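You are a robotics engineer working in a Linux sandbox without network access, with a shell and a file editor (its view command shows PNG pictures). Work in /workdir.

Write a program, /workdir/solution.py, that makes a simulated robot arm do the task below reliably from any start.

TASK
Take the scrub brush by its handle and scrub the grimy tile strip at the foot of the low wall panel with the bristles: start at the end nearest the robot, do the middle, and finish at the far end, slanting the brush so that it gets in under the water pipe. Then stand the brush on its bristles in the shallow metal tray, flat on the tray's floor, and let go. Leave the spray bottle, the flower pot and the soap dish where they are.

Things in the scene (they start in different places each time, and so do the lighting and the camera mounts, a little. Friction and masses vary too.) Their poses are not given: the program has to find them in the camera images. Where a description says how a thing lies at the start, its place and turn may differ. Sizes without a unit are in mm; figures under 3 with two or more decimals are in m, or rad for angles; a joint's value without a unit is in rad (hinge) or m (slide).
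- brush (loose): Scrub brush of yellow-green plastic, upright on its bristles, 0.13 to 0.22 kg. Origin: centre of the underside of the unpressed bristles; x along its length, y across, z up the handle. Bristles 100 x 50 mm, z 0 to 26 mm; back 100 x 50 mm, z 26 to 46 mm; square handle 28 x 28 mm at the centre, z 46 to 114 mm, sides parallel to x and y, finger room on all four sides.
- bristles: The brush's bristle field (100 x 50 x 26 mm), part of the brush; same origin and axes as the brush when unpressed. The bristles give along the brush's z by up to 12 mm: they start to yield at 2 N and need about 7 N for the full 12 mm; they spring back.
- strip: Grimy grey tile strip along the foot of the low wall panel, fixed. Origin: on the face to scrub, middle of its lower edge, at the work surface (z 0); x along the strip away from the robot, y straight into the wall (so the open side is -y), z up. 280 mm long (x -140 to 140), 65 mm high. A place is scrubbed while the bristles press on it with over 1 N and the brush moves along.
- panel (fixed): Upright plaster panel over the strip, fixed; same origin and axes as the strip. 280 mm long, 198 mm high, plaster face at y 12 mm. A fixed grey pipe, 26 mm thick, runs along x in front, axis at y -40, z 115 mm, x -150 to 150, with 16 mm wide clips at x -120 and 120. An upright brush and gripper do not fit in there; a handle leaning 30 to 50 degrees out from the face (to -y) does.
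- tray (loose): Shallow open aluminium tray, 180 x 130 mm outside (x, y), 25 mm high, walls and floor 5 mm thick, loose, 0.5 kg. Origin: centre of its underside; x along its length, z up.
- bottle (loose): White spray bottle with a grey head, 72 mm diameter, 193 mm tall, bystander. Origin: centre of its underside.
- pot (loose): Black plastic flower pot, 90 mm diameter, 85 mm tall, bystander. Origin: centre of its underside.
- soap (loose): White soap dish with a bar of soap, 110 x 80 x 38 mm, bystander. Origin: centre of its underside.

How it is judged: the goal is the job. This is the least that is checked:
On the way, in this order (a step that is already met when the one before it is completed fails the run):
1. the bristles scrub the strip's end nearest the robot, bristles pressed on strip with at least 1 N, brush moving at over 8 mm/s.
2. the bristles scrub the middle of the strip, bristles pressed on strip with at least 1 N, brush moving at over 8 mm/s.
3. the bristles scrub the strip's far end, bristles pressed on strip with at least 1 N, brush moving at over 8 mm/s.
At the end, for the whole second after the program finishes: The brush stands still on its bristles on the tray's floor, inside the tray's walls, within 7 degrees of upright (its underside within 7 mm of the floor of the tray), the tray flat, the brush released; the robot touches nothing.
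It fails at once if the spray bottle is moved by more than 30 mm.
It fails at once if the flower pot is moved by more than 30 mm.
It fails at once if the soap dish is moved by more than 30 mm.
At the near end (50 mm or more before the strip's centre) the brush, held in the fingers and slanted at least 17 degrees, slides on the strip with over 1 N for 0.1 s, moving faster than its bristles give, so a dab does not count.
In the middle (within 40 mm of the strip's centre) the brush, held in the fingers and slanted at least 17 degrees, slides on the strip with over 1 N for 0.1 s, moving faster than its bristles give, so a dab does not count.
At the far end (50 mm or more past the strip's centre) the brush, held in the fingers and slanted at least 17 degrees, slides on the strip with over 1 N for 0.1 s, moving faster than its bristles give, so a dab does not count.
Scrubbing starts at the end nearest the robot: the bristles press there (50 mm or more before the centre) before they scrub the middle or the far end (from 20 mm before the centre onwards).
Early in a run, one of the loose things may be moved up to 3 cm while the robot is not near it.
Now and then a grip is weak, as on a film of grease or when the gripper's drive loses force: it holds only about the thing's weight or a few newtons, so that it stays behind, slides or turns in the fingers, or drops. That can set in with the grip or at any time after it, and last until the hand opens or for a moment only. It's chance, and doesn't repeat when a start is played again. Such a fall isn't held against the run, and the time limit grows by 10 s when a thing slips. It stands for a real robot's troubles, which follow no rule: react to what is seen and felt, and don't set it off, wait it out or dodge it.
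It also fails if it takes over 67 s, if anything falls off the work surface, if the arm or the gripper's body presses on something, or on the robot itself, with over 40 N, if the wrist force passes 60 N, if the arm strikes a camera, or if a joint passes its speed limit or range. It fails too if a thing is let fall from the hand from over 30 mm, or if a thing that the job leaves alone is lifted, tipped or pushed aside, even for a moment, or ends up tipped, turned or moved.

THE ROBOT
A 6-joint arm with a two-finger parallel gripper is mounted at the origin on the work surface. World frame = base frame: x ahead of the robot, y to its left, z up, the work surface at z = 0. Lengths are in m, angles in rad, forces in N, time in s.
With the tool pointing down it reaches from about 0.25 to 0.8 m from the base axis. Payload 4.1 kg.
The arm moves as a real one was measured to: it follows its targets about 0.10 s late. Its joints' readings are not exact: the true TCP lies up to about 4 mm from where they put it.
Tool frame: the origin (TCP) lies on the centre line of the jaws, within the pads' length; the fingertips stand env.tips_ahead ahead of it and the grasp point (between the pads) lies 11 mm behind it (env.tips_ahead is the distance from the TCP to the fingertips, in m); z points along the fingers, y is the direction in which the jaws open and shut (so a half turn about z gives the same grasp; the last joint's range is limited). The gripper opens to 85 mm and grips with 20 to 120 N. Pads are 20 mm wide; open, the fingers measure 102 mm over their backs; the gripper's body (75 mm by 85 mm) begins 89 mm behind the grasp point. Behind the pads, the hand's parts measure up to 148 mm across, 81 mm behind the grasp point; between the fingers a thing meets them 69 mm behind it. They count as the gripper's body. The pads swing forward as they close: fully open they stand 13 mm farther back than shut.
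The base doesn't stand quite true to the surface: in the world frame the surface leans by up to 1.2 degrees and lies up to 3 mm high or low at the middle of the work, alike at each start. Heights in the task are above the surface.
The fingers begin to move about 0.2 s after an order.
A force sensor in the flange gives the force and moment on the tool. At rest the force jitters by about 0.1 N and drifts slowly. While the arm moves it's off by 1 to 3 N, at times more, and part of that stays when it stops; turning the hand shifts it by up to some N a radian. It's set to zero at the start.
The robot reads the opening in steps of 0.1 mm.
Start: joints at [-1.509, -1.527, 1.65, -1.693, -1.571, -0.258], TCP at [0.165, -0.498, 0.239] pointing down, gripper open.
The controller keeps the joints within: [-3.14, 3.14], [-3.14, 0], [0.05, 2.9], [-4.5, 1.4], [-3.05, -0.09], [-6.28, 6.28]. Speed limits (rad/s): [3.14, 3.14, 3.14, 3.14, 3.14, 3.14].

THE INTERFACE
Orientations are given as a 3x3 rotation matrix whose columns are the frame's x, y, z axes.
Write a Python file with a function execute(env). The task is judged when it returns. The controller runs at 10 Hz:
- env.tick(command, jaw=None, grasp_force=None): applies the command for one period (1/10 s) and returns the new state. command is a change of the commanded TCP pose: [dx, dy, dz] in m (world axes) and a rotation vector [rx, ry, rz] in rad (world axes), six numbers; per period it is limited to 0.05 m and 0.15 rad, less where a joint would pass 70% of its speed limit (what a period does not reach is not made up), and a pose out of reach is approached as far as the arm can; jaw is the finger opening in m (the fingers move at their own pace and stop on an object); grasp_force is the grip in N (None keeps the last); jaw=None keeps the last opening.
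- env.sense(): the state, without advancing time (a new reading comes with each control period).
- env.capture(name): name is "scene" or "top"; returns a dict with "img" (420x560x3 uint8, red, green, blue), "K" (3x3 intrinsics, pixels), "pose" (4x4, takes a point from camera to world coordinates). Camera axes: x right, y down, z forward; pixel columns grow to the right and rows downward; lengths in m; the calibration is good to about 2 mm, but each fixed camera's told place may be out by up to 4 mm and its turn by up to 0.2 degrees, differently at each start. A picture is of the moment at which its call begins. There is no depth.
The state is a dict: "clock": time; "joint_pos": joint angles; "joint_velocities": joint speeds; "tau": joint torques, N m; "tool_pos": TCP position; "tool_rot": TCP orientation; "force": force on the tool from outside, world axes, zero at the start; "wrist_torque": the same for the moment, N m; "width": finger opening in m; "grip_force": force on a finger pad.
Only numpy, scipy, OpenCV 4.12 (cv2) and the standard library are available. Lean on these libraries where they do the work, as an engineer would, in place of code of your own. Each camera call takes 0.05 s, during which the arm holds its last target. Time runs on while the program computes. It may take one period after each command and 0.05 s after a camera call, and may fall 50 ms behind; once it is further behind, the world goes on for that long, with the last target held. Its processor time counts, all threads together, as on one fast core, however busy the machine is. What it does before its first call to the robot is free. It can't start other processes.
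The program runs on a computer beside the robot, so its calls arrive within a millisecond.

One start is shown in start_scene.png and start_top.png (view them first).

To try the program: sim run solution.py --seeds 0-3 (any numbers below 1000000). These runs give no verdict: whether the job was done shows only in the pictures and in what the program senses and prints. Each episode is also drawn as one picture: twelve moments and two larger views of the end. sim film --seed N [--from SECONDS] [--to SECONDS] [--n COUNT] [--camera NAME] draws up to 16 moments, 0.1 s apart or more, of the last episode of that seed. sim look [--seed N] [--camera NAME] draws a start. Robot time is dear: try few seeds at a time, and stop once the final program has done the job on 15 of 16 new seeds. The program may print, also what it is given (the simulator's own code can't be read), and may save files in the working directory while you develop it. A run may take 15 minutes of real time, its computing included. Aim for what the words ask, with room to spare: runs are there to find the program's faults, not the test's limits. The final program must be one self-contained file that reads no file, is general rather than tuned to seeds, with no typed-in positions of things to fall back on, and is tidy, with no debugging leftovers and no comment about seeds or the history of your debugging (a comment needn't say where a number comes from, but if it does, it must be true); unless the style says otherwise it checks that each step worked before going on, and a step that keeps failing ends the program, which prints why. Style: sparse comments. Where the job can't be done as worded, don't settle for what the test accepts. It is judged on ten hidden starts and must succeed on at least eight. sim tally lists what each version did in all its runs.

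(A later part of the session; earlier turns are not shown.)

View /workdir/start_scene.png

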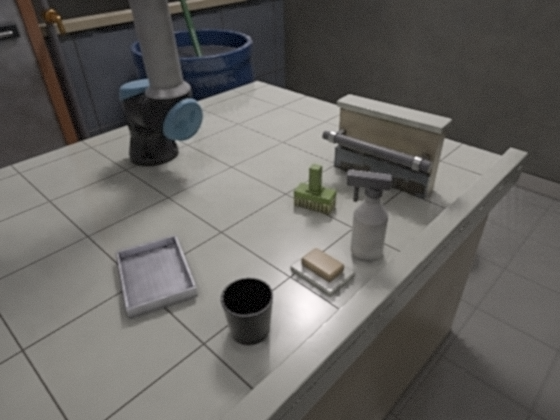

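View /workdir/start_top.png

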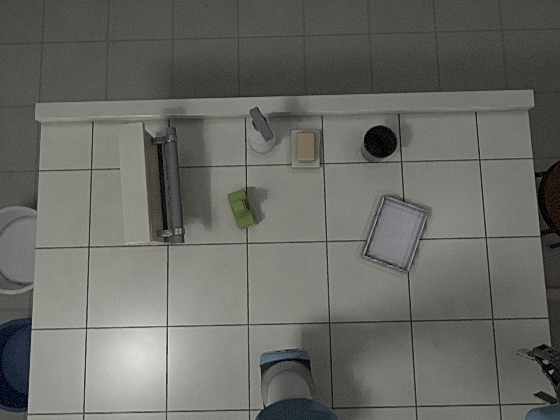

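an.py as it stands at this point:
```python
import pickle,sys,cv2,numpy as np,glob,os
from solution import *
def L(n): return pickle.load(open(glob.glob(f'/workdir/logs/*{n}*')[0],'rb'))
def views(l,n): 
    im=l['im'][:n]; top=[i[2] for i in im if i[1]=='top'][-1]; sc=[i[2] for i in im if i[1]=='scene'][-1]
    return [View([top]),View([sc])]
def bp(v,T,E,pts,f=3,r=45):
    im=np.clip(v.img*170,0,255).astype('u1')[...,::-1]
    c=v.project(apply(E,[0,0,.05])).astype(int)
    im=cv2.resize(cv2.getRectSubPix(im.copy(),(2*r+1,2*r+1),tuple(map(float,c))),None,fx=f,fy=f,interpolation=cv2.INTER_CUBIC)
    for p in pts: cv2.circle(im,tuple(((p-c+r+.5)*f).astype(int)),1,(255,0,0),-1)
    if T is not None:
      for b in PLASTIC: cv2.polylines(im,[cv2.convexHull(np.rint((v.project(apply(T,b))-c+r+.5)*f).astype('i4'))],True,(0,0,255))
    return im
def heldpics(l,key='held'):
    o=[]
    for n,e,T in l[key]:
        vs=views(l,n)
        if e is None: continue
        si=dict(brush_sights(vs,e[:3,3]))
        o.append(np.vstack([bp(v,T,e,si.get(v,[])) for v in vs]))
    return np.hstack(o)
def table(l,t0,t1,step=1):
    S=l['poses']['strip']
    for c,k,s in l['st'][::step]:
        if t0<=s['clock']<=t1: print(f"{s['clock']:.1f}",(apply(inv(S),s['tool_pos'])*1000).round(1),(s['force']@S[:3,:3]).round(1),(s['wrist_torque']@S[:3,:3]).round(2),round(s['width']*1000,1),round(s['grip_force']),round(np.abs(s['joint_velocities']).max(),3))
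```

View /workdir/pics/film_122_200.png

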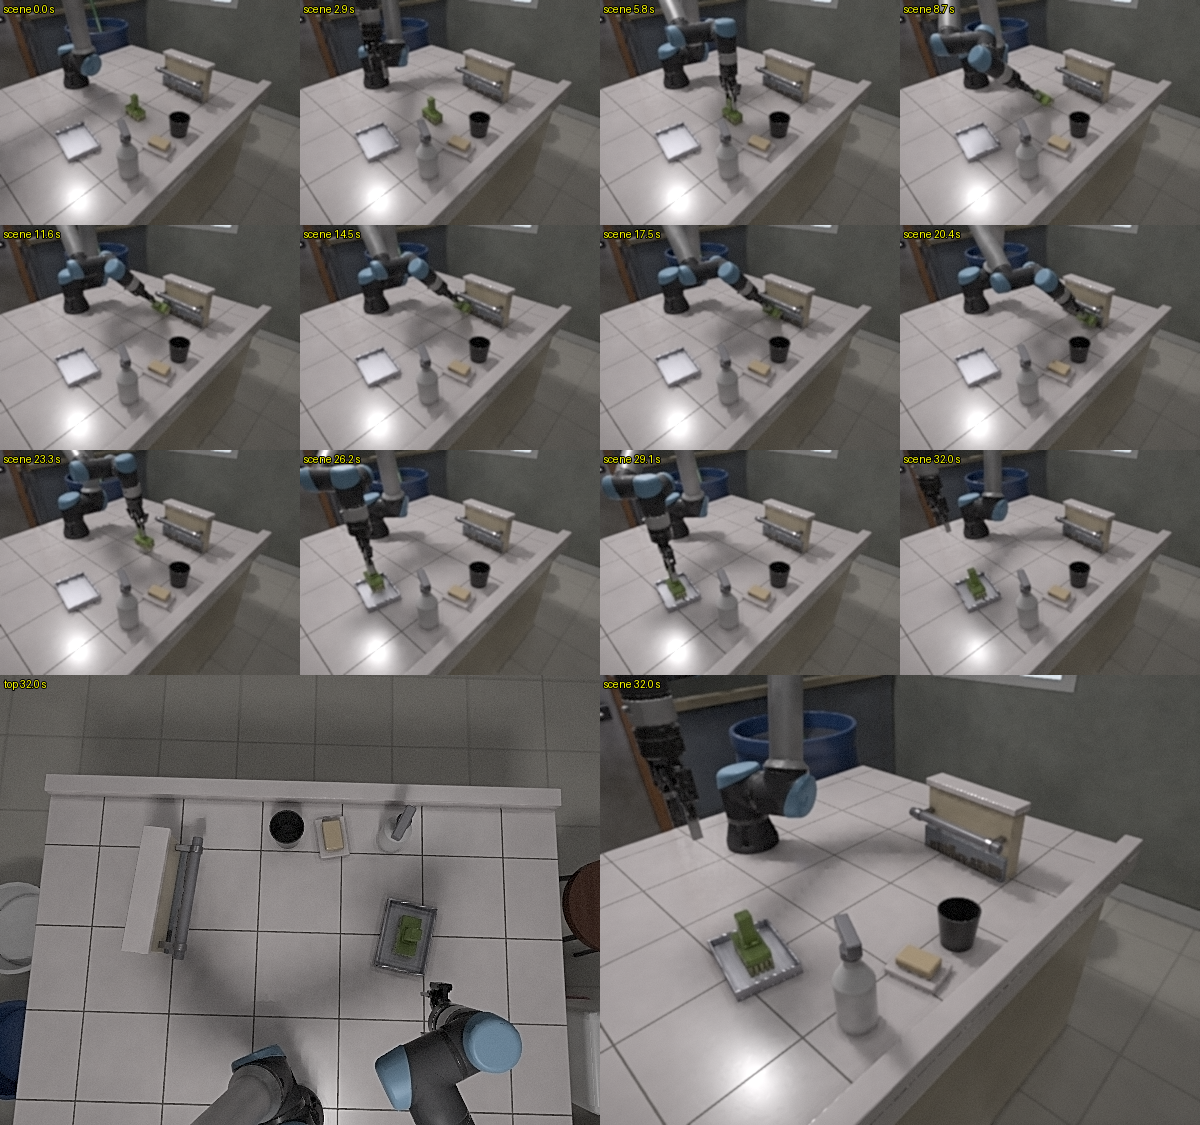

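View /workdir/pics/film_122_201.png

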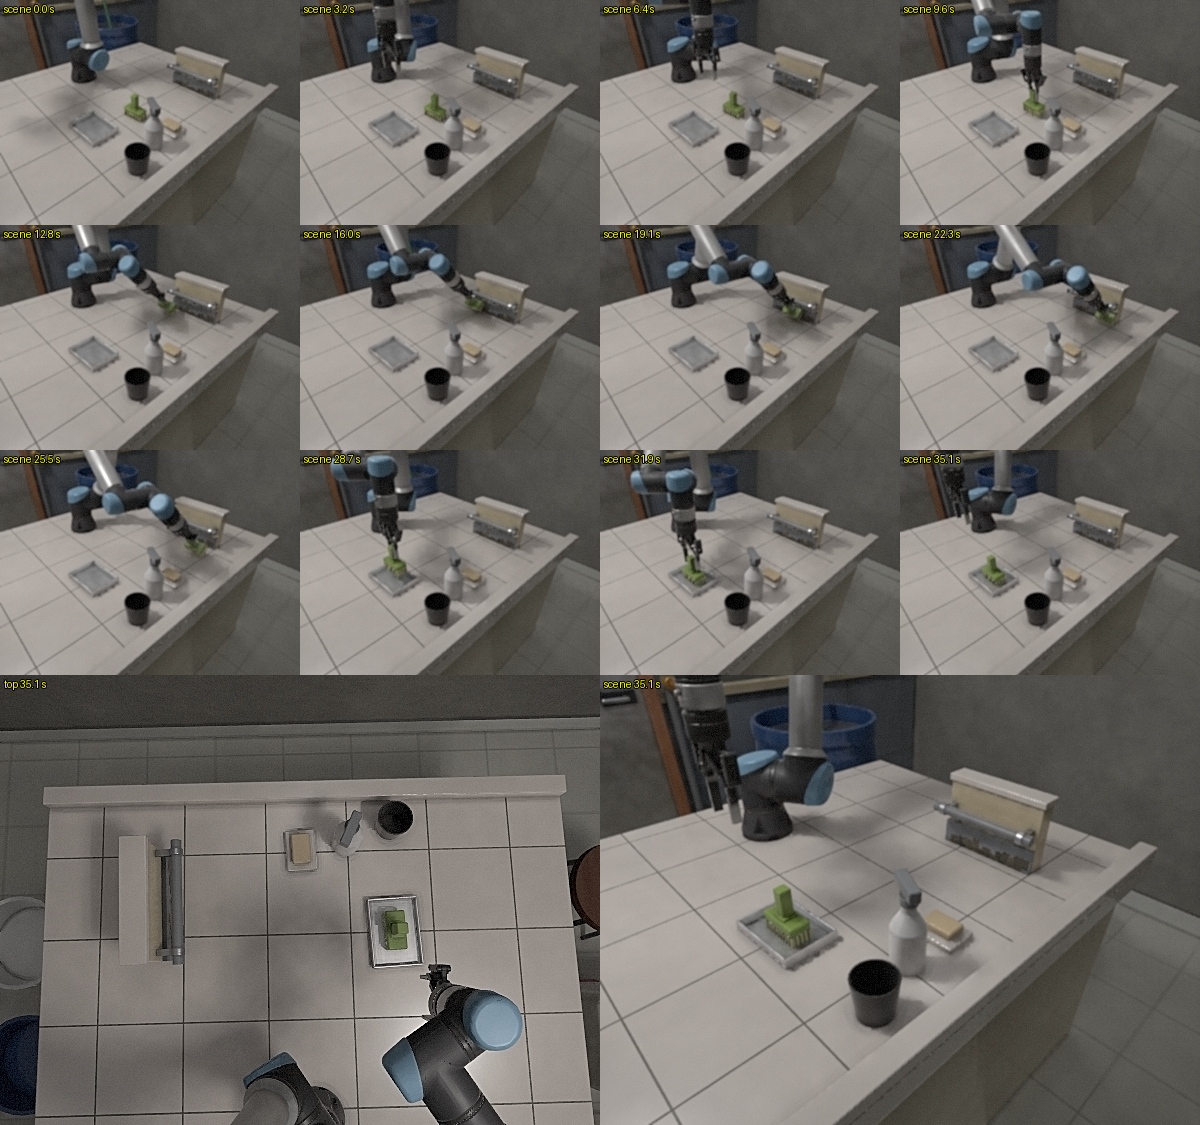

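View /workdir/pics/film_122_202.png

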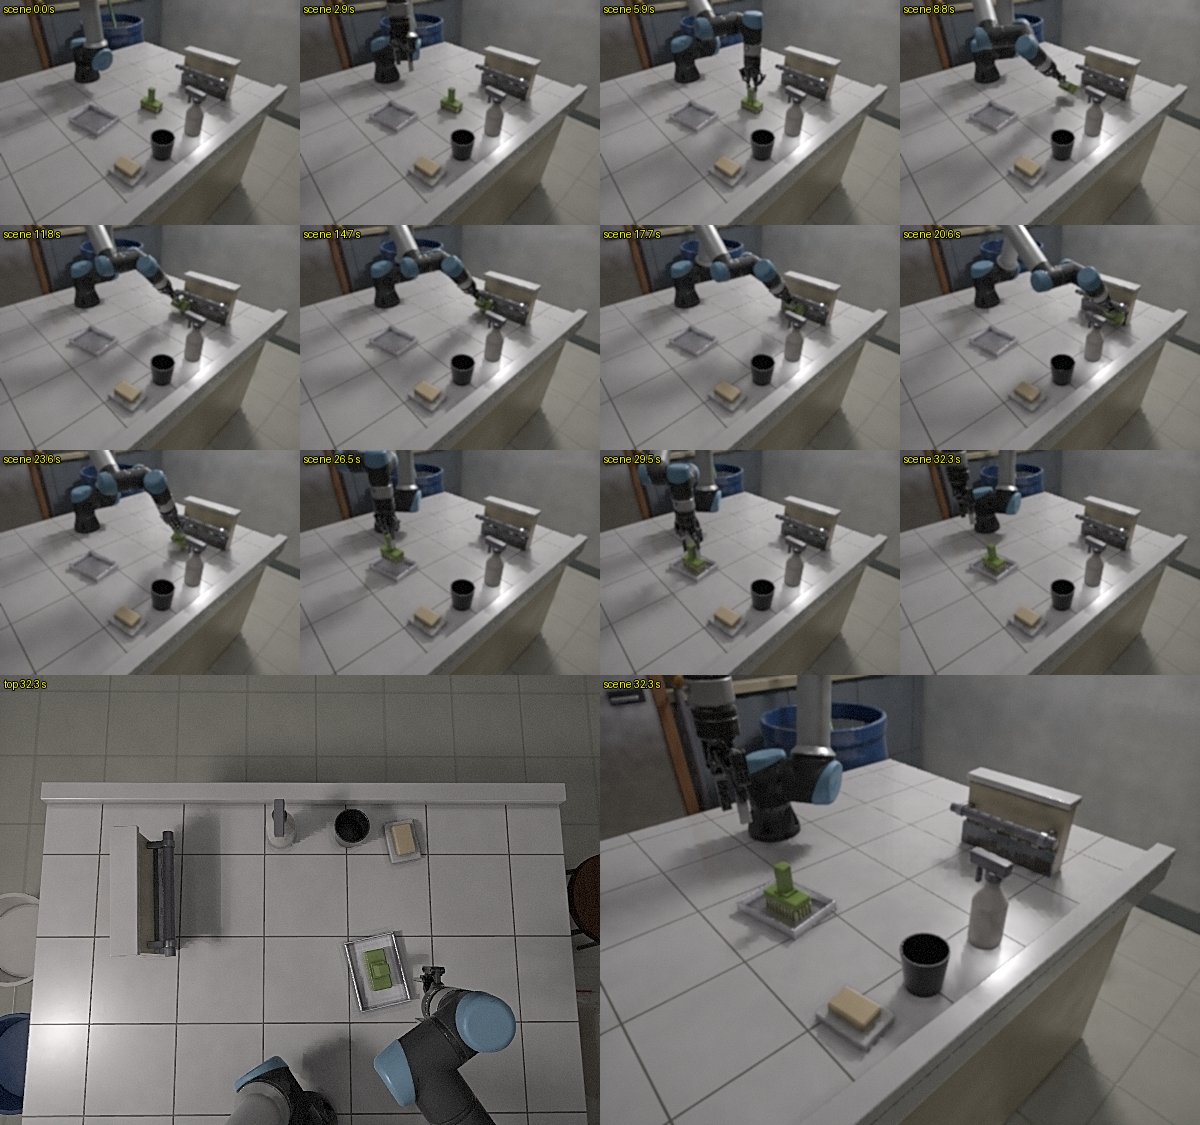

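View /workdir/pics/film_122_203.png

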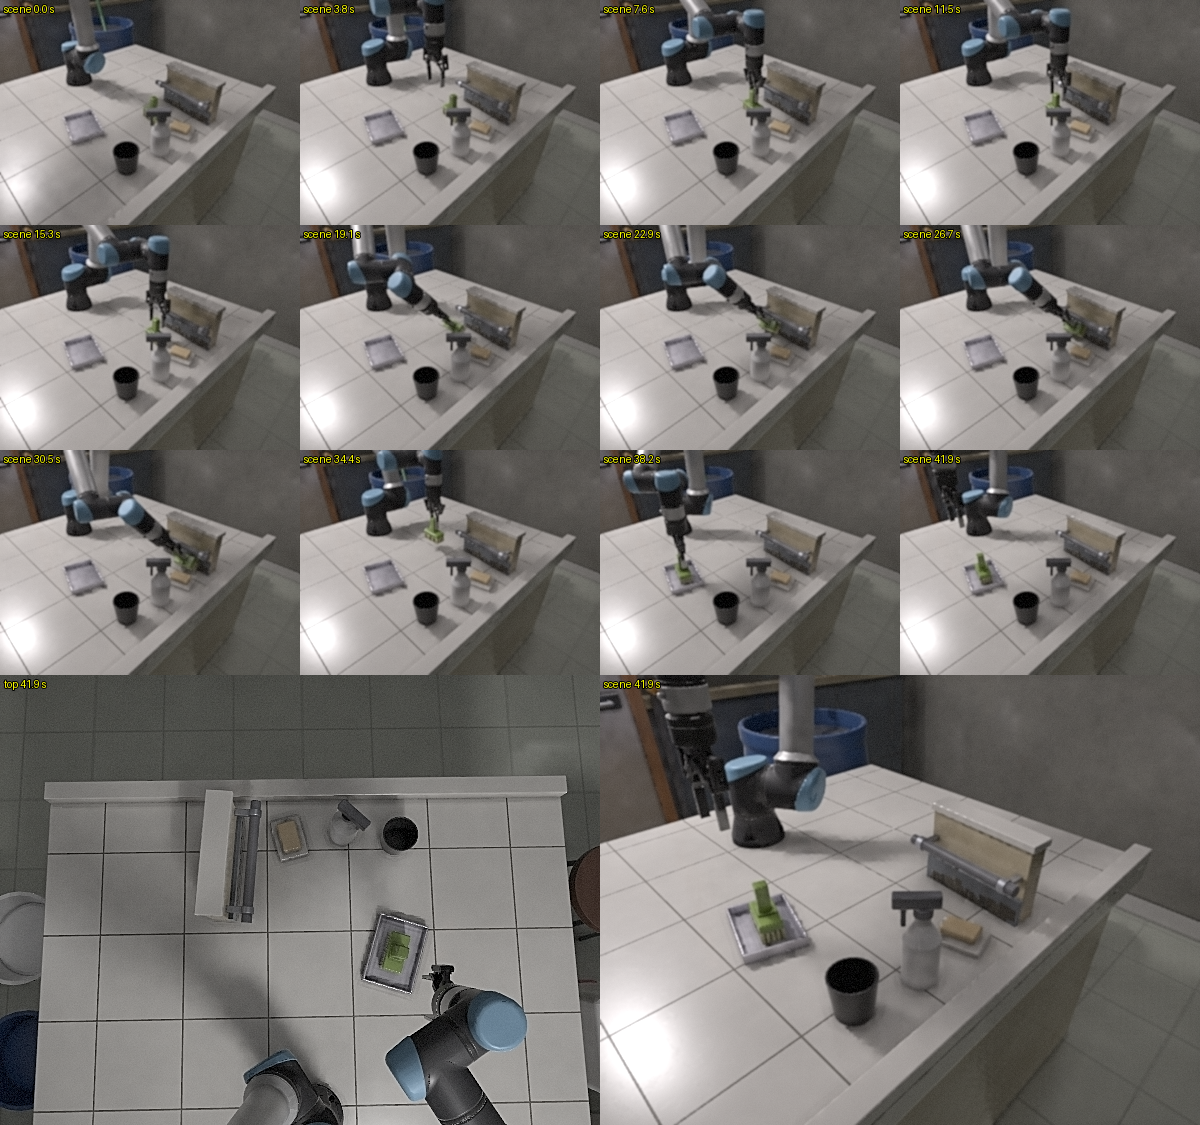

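```bash
cd /workdir && sim film --seed 203 --from 23 --to 35 --n 9 --camera top; sim run solution.py --seeds 204-207
```

```text
picture: /workdir/pics/part_6_203.png
seed 204: ran (37.6 s, 1.9 s of it while the program computed)
  peaks (forces smoothed over 0.04 s; joint_speed as a share of its limit): {'wrist_N': 8.12, 'joint_speed': 0.35}
  printed:
    Setback: the brush has been moved
    Done: the strip is scrubbed and the brush stands in the tray.
seed 205: ran (32.21 s, 1.11 s of it while the program computed)
  peaks (forces smoothed over 0.04 s; joint_speed as a share of its limit): {'wrist_N': 7.43, 'joint_speed': 0.45}
  printed:
    Done: the strip is scrubbed and the brush stands in the tray.
seed 206: ran (32.12 s, 1.42 s of it while the program computed)
  peaks (forces smoothed over 0.04 s; joint_speed as a share of its limit): {'wrist_N': 7.6, 'joint_speed': 0.35}
  printed:
    Stopped: the brush is in the tray, but a bystander blocks the far end of the strip.
seed 207: ran (36.29 s, 1.59 s of it while the program computed)
  peaks (forces smoothed over 0.04 s; joint_speed as a share of its limit): {'wrist_N': 7.7, 'joint_speed': 0.34}
  printed:
    Setback: the brush has been moved
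    Done: the strip is scrubbed and the brush stands in the tray.
seed 204 drawn, picture: /workdir/pics/film_126_204.png
seed 205 drawn, picture: /workdir/pics/film_126_205.png
seed 206 drawn, picture: /workdir/pics/film_126_206.png
seed 207 drawn, picture: /workdir/pics/film_126_207.png
4 run
```

View /workdir/pics/part_6_203.png

View /workdir/pics/film_126_206.png

View /workdir/pics/film_126_204.png

View /workdir/pics/film_126_205.png

View /workdir/pics/film_126_207.png

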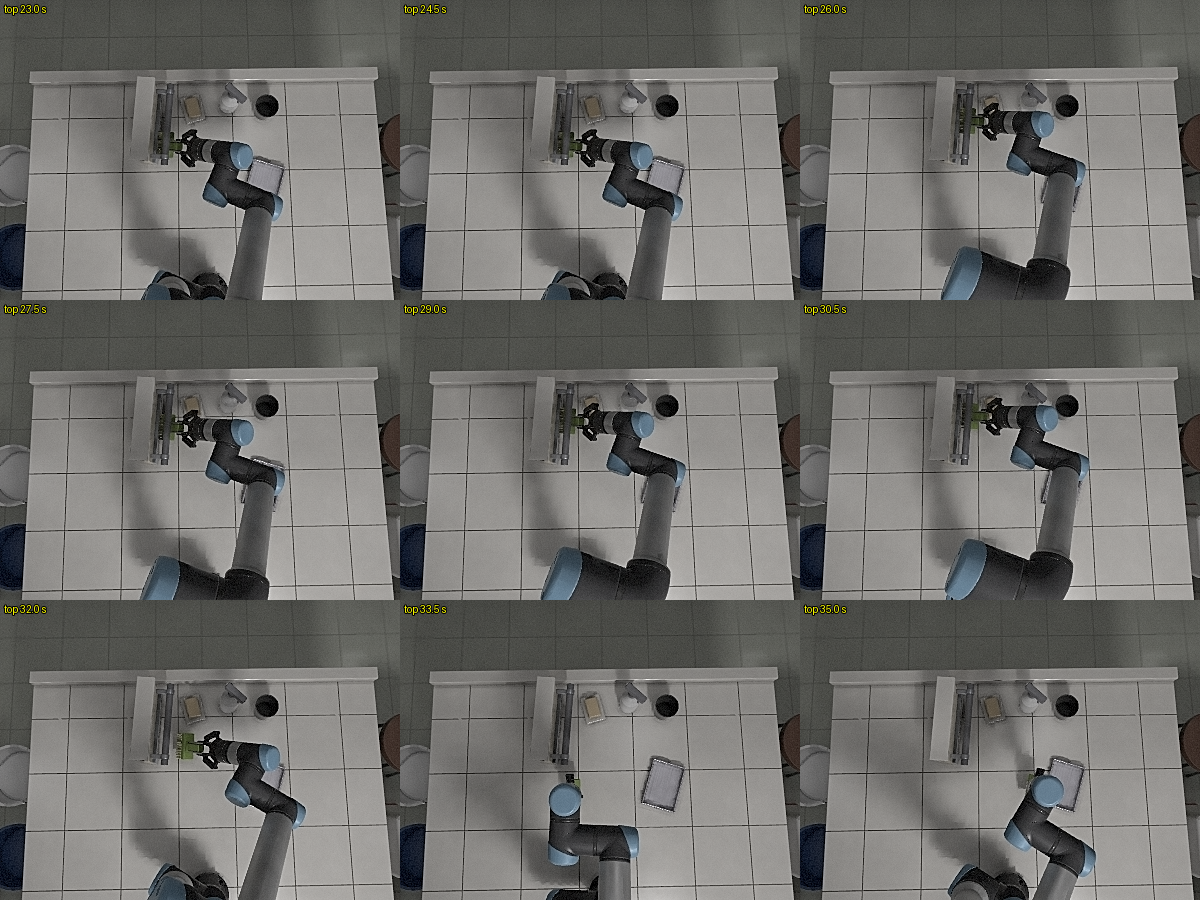

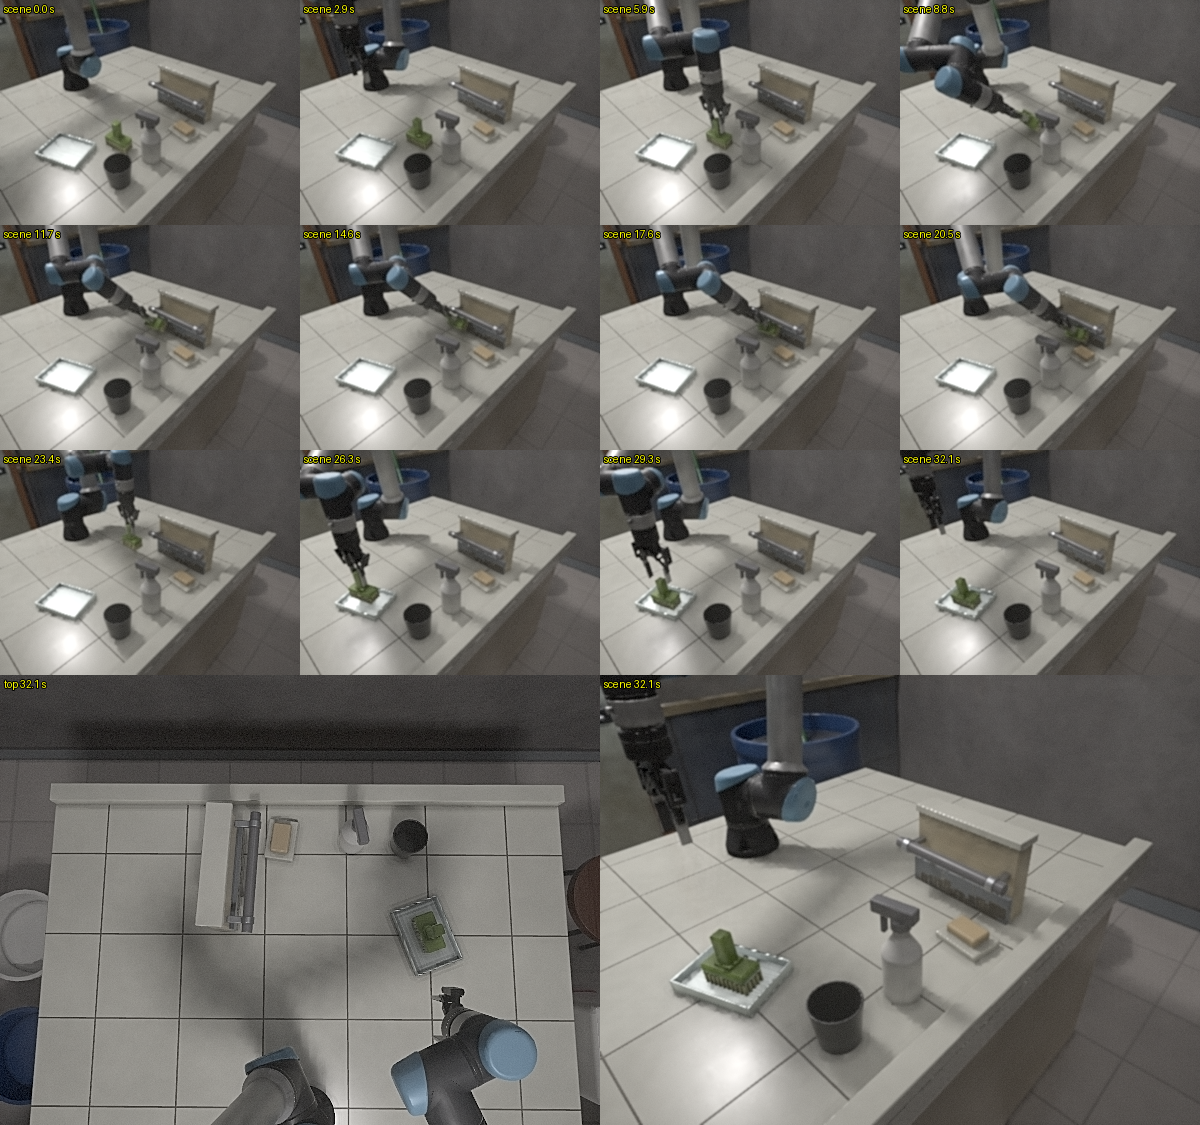

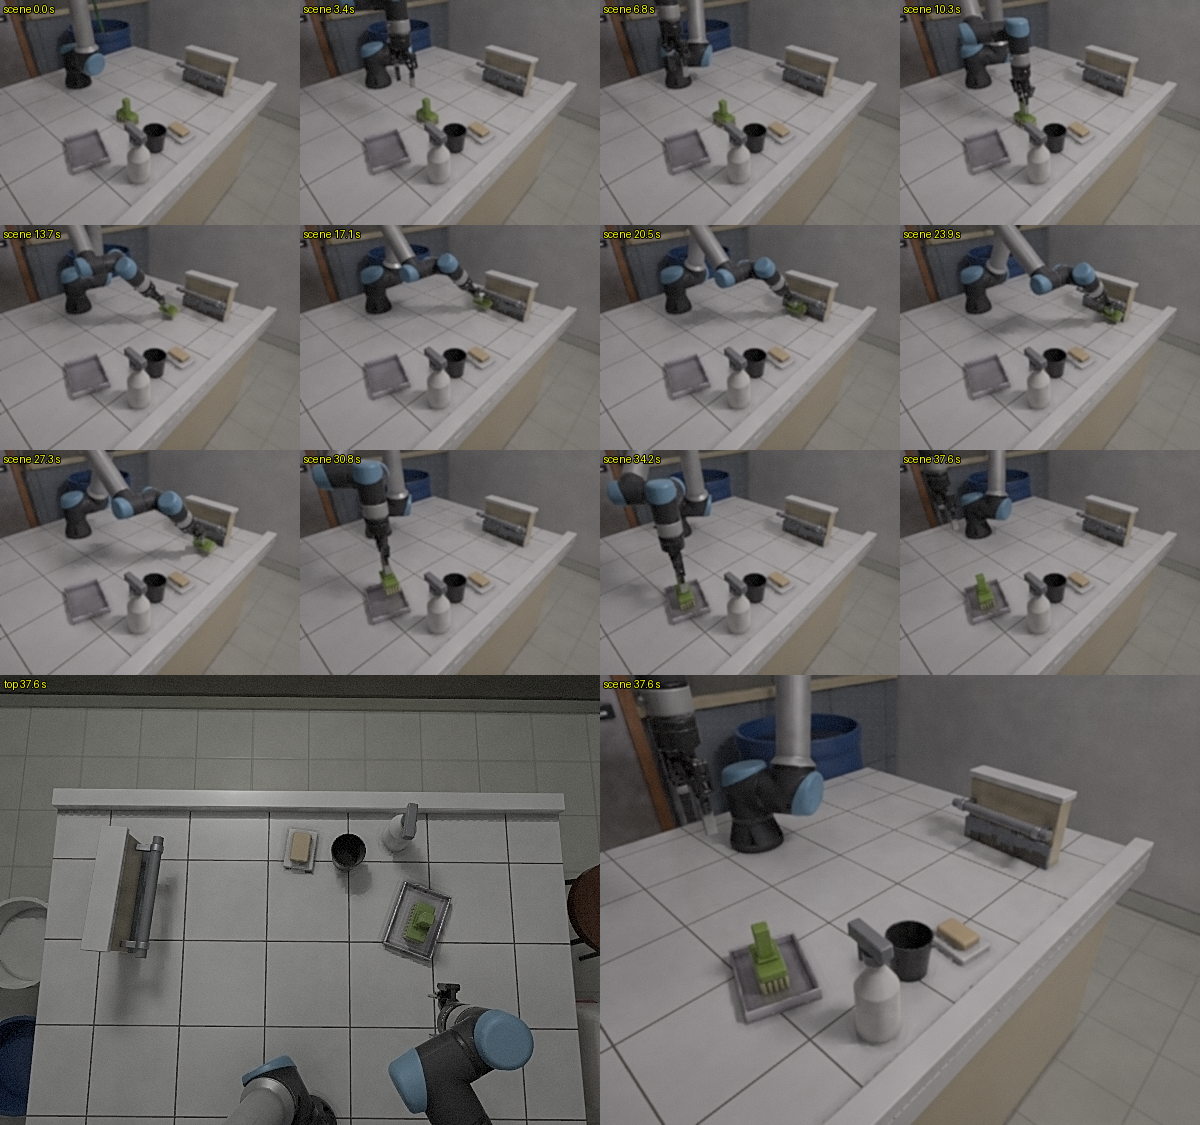

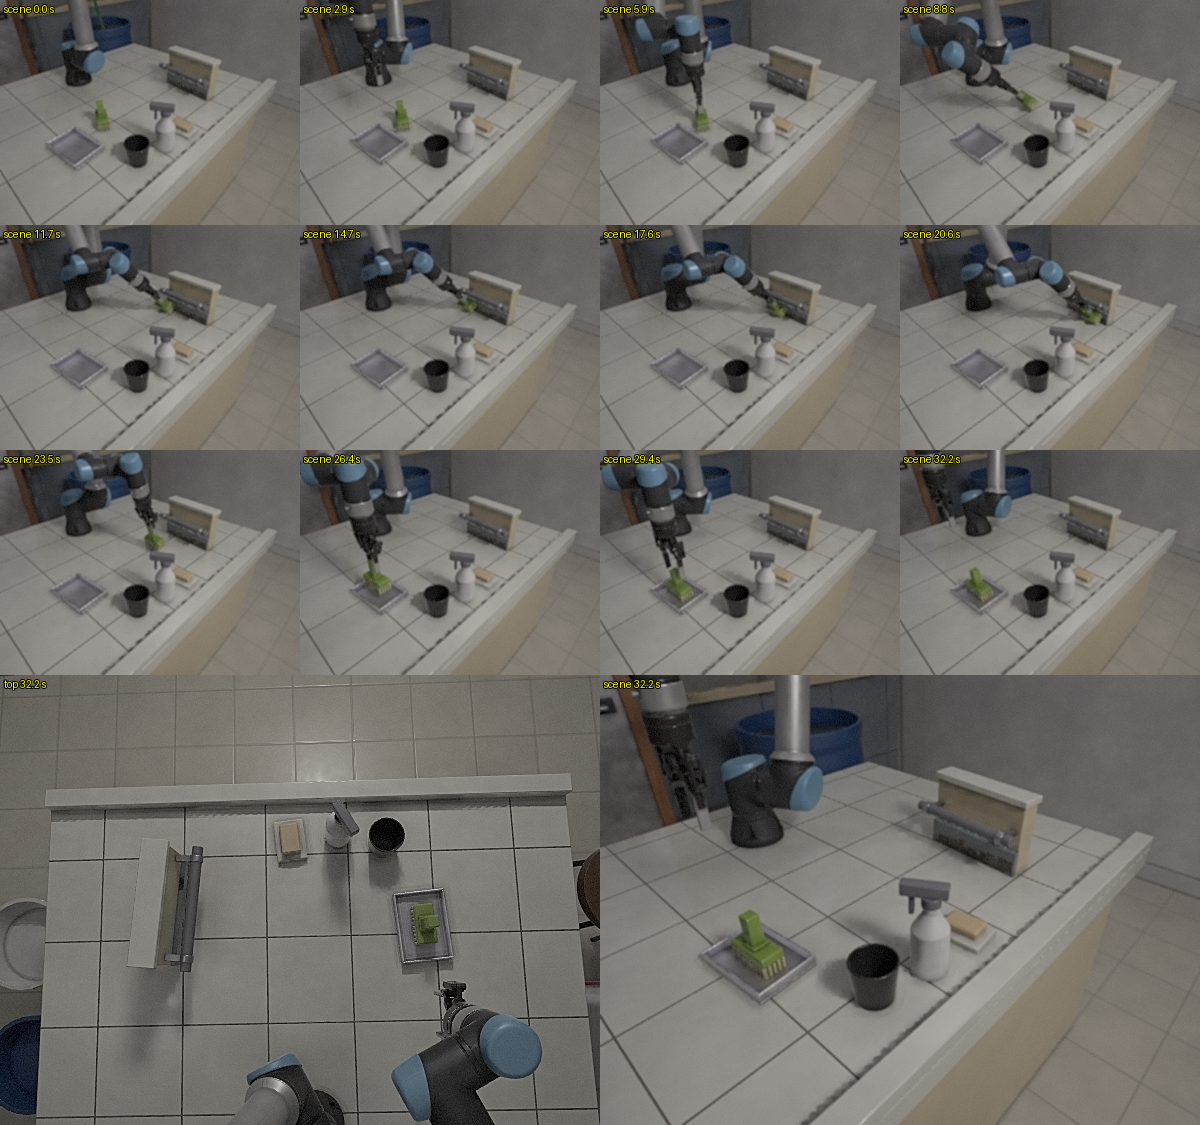

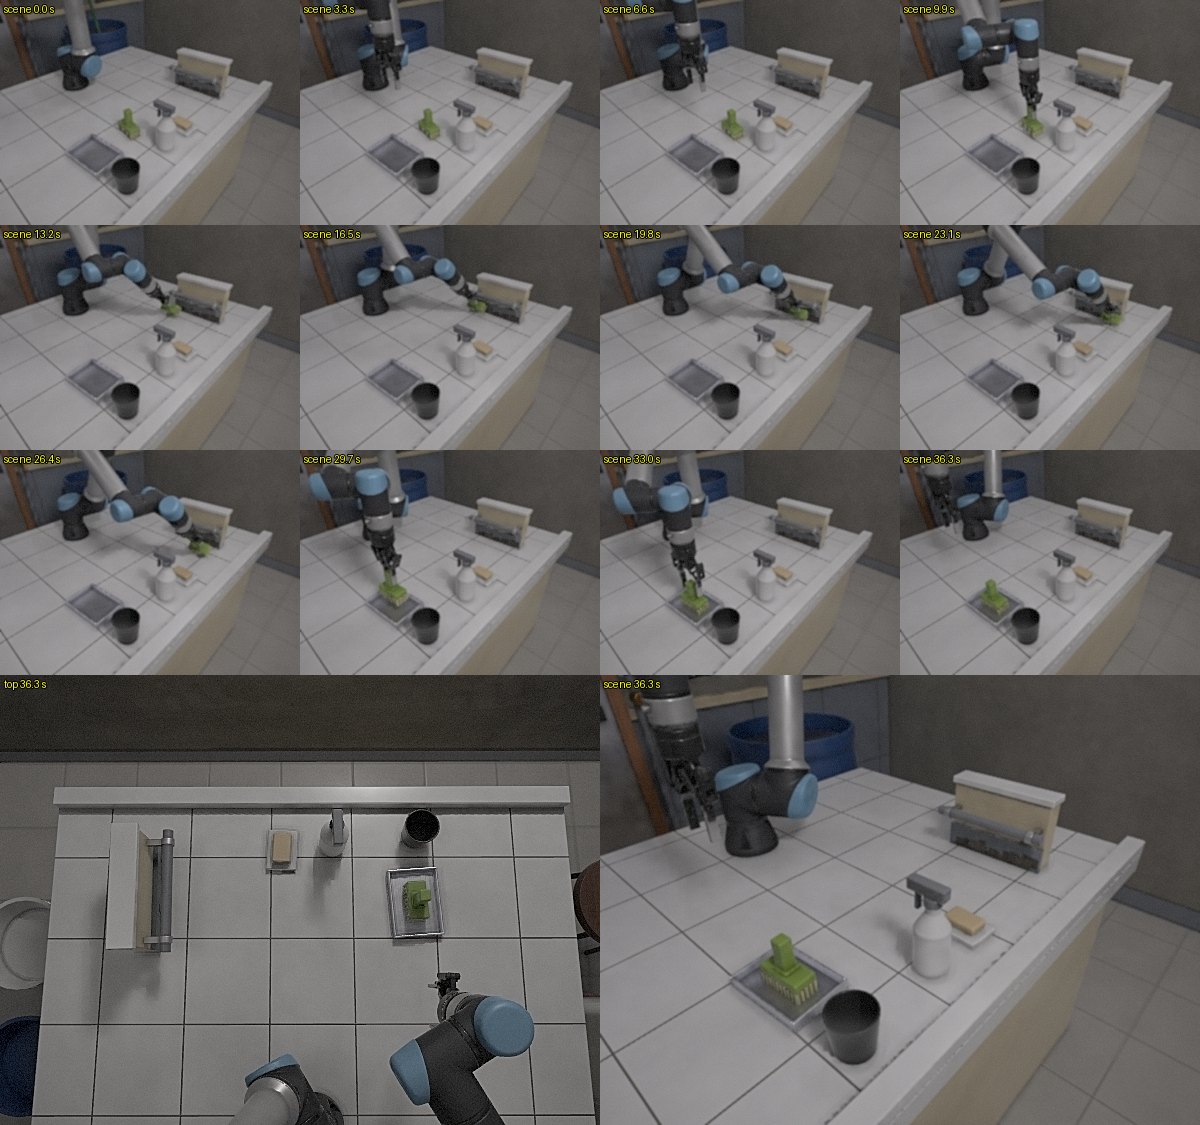

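```bash
cd /workdir && cat cap.py; cat t8.py; cat sets.py; ls data | wc -l; ls -t data | head -3
```

```text
import numpy as np, pickle, time, os
def execute(env):
    d={'top':[],'scene':[]}
    for i in range(3):
        for c in d: d[c].append(env.capture(c))
    d['s']=env.sense()
    n=len(os.listdir('/workdir/data'))
    pickle.dump(d,open(f'/workdir/data/{time.time_ns()}.pk','wb'))
from an import *
from v import load
from multiprocessing import Pool
def one(s):
    if s<80: d=load(s); vs=[View(d['top'][:2]),View(d['scene'][:2])]
    else: l=L(990762013256); vs=[View([i[2] for i in l['im'] if i[1]==c]) for c in('top','scene')]
    strip=find_strip(*vs); brush=find_brush(vs)
    known=[apply(strip, box(0.155, 0.065, 0, 0.125, 0.007)), apply(strip, box(0.15, 0.036, 0, 0.2, 0.037))]+[apply(brush, solid * 1.15) for solid in PLASTIC]
    im=np.clip(vs[0].img[...,::-1]*170,0,255).astype('u1'); txt=f'{s} tilt{np.degrees(tilt(brush)):.0f} '; P={}
    for name,(find,least,b) in THINGS.items():
        sc,T=find(*vs,vs[0].without(*known),WORKSPACE); known.append(apply(T,b)); P[name]=T
        s2,_=find(*vs,vs[0].without(*known,apply(T,b*[1.3,1.3,1])),WORKSPACE); txt+=f'{name} {sc:.2f}/{s2:.2f} '
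        cv2.polylines(im,[cv2.convexHull(np.rint(vs[0].project(known[-1])).astype('i4'))],True,(0,0,255))
    cv2.polylines(im,[cv2.convexHull(np.rint(vs[0].project(apply(strip,box(.15,.013,.115,.115,-.04)))).astype('i4'))],True,(0,255,255))
    J=Job.__new__(Job); J.scene=Scene.__new__(Scene); J.scene.poses=dict(P,strip=strip,panel=strip); J.brush=brush if brush[0,0]>0 else half_turn(brush); J.scene.poses['brush']=brush; J.scene.floor=max(0,strip[2,3]); J.scrubbed=False
    class A: target=pose((.39,-.1,.22),turn("ZX", [-np.pi / 2, np.pi]))
    J.arm=A; import time; t=time.process_time()
    tool,ok=J.choose_grasp(); t=time.process_time()-t; held=inv(tool)@J.brush; way,_=J.better_way(held,tool); far,st=J.plan_strokes(way); J.held=way
    goal=J.at_strip(-REACH,STANCES[0],-.05); del J.scene.poses['brush']; sp=hand_spheres(.028,way)
    path=J.scene.route(raised(tool,.025),goal,sp); cl=J.scene.path_clearance([raised(tool,.025)]+path,sp)
    return txt+f'{ok} p{180-np.degrees(tilt(held)):.0f} rot{np.degrees(gap(tool,goal)[1]):.0f} {st[:2]} {far*1000:.0f} cl{cl*1000:.0f} tray {J.tray_place(way,goal) is not None} t{t:.2f}',cv2.resize(im[90:330,100:470],None,fx=.6,fy=.6,interpolation=cv2.INTER_AREA)
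r=Pool(4).map(one,range(81))
for t,_ in r: print(t)
cv2.imwrite('m1.png',np.vstack([np.hstack([x[1] for x in r[i:i+9]]) for i in range(0,81,9)]))
from an import *
from v import load
LOGS=sorted(glob.glob('/workdir/logs/*'),key=os.path.getmtime)
N=80+len(LOGS)
def start(s):
    if s<80: d=load(s); return [View(d['top'][:2]),View(d['scene'][:2])]
    l=pickle.load(open(LOGS[s-80],'rb')); return [View([i[2] for i in l['im'][:4] if i[1]==c]) for c in('top','scene')]
80
s79.pkl
s78.pkl
s77.pkl
```

```bash
cd /workdir && sim run cap.py --seeds 203,206 2>&1 | tail -8; ls -tr data/*.pk; cat v.py | head -20
```

```text
seed 203: ran (1.6 s)
  peaks (forces smoothed over 0.04 s; joint_speed as a share of its limit): {'wrist_N': 0.02, 'joint_speed': 0.0}
seed 206: ran (1.6 s)
  peaks (forces smoothed over 0.04 s; joint_speed as a share of its limit): {'wrist_N': 0.02, 'joint_speed': 0.0}
2 run
data/1799222585264047016.pk
data/1799222585364081071.pk
import pickle,cv2,numpy as np
def load(s): return pickle.load(open(f'/workdir/data/s{s}.pkl','rb'))
def avg(d,c): return np.mean([x['img'] for x in d[c]],0)
```

```bash
cd /workdir && i=80; for f in $(ls -tr data/*.pk); do mv $f data/s$i.pkl; i=$((i+1)); done
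cat > t12.py <<'E'
from an import *
from v import load
def job(s):
    d=load(s); vs=[View(d['top'][:2]),View(d['scene'][:2])]
    brush=find_brush(vs); J=Job.__new__(Job); J.scene=Scene(vs,brush); J.brush=brush if brush[0,0]>0 else half_turn(brush); J.scene.poses['brush']=brush; J.scrubbed=False
    class A: target=pose((.39,-.1,.22),turn("ZX", [-np.pi / 2, np.pi]))
    J.arm=A; return J,vs,d
if __name__=='__main__':
  for s in (80,81):
    J,vs,d=job(s); P=J.scene.poses
    print(s,'strip',np.round(P['strip'][:3,3]*1000),np.degrees(heading(P['strip'])).round(1))
    for n in THINGS:
        T=inv(P['strip'])@P[n]; print('  ',n,np.round(T[:3,3]*1000),np.degrees(heading(T)).round())
    for p in PITCHES[:7]:
        f,st=J.plan_strokes(inv(grasp_pose(p))); print('   ',np.degrees(p).round(),round(f*1000) if st else None,st)
  tiles=[]
  for s in (80,81,0,1,2,3,4,5):
    J,vs,d=job(s); T=J.scene.poses['soap']; row=[]
    for v,c in zip(vs,('top','scene')):
        im=np.mean([x['img'] for x in d[c]],0)[...,::-1].astype('u1'); c0=np.rint(v.project(apply(T,[0,0,.02]))).astype(int)
        Z=5; cr=cv2.resize(im[c0[1]-30:c0[1]+30,c0[0]-36:c0[0]+36],None,fx=Z,fy=Z,interpolation=cv2.INTER_CUBIC)
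        for b,col in ((box(.055,.04,0,0),(255,0,0)),(box(.055,.04,.018,.018),(0,0,255)),(box(.038,.024,.038,.038),(0,255,0))):
            for p in (v.project(apply(T,b))-c0+[36,30]+.5)*Z-.5: cv2.circle(cr,tuple(np.rint(p).astype(int)),2,col,-1)
        row.append(cr)
    tiles.append(np.hstack(row))
  cv2.imwrite('m1.png',np.vstack([np.hstack(tiles[i:i+2]) for i in range(0,8,2)]))
E
OMP_NUM_THREADS=1 python3 t12.py
```

View /workdir/m1.png

```text
80 strip [630. 186.  -6.] -4.6
   soap [  93. -120.    7.] 23.0
   pot [ 100. -407.    7.] 5.0
   tray [-191. -415.    1.] -13.0
   bottle [ 110. -273.    7.] 50.0
    0.0 68 (43, 12, 0.009)
    25.0 68 (43, 12, 0.009)
    -25.0 None None
    45.0 68 (43, 12, 0.009)
    -45.0 None None
    55.0 68 (43, 12, 0.009)
    -55.0 None None
81 strip [607. 176.  -2.] -2.9
   soap [ 109. -102.    3.] -6.0
   pot [ 121. -434.    3.] 3.0
   tray [-117. -502.   -2.] 23.0
   bottle [ 112. -295.    3.] 12.0
    0.0 24 (43, 12, 0.009)
    25.0 24 (43, 12, 0.009)
    -25.0 None None
    45.0 24 (43, 12, 0.009)
    -45.0 None None
    55.0 24 (43, 12, 0.009)
    -55.0 None None
```

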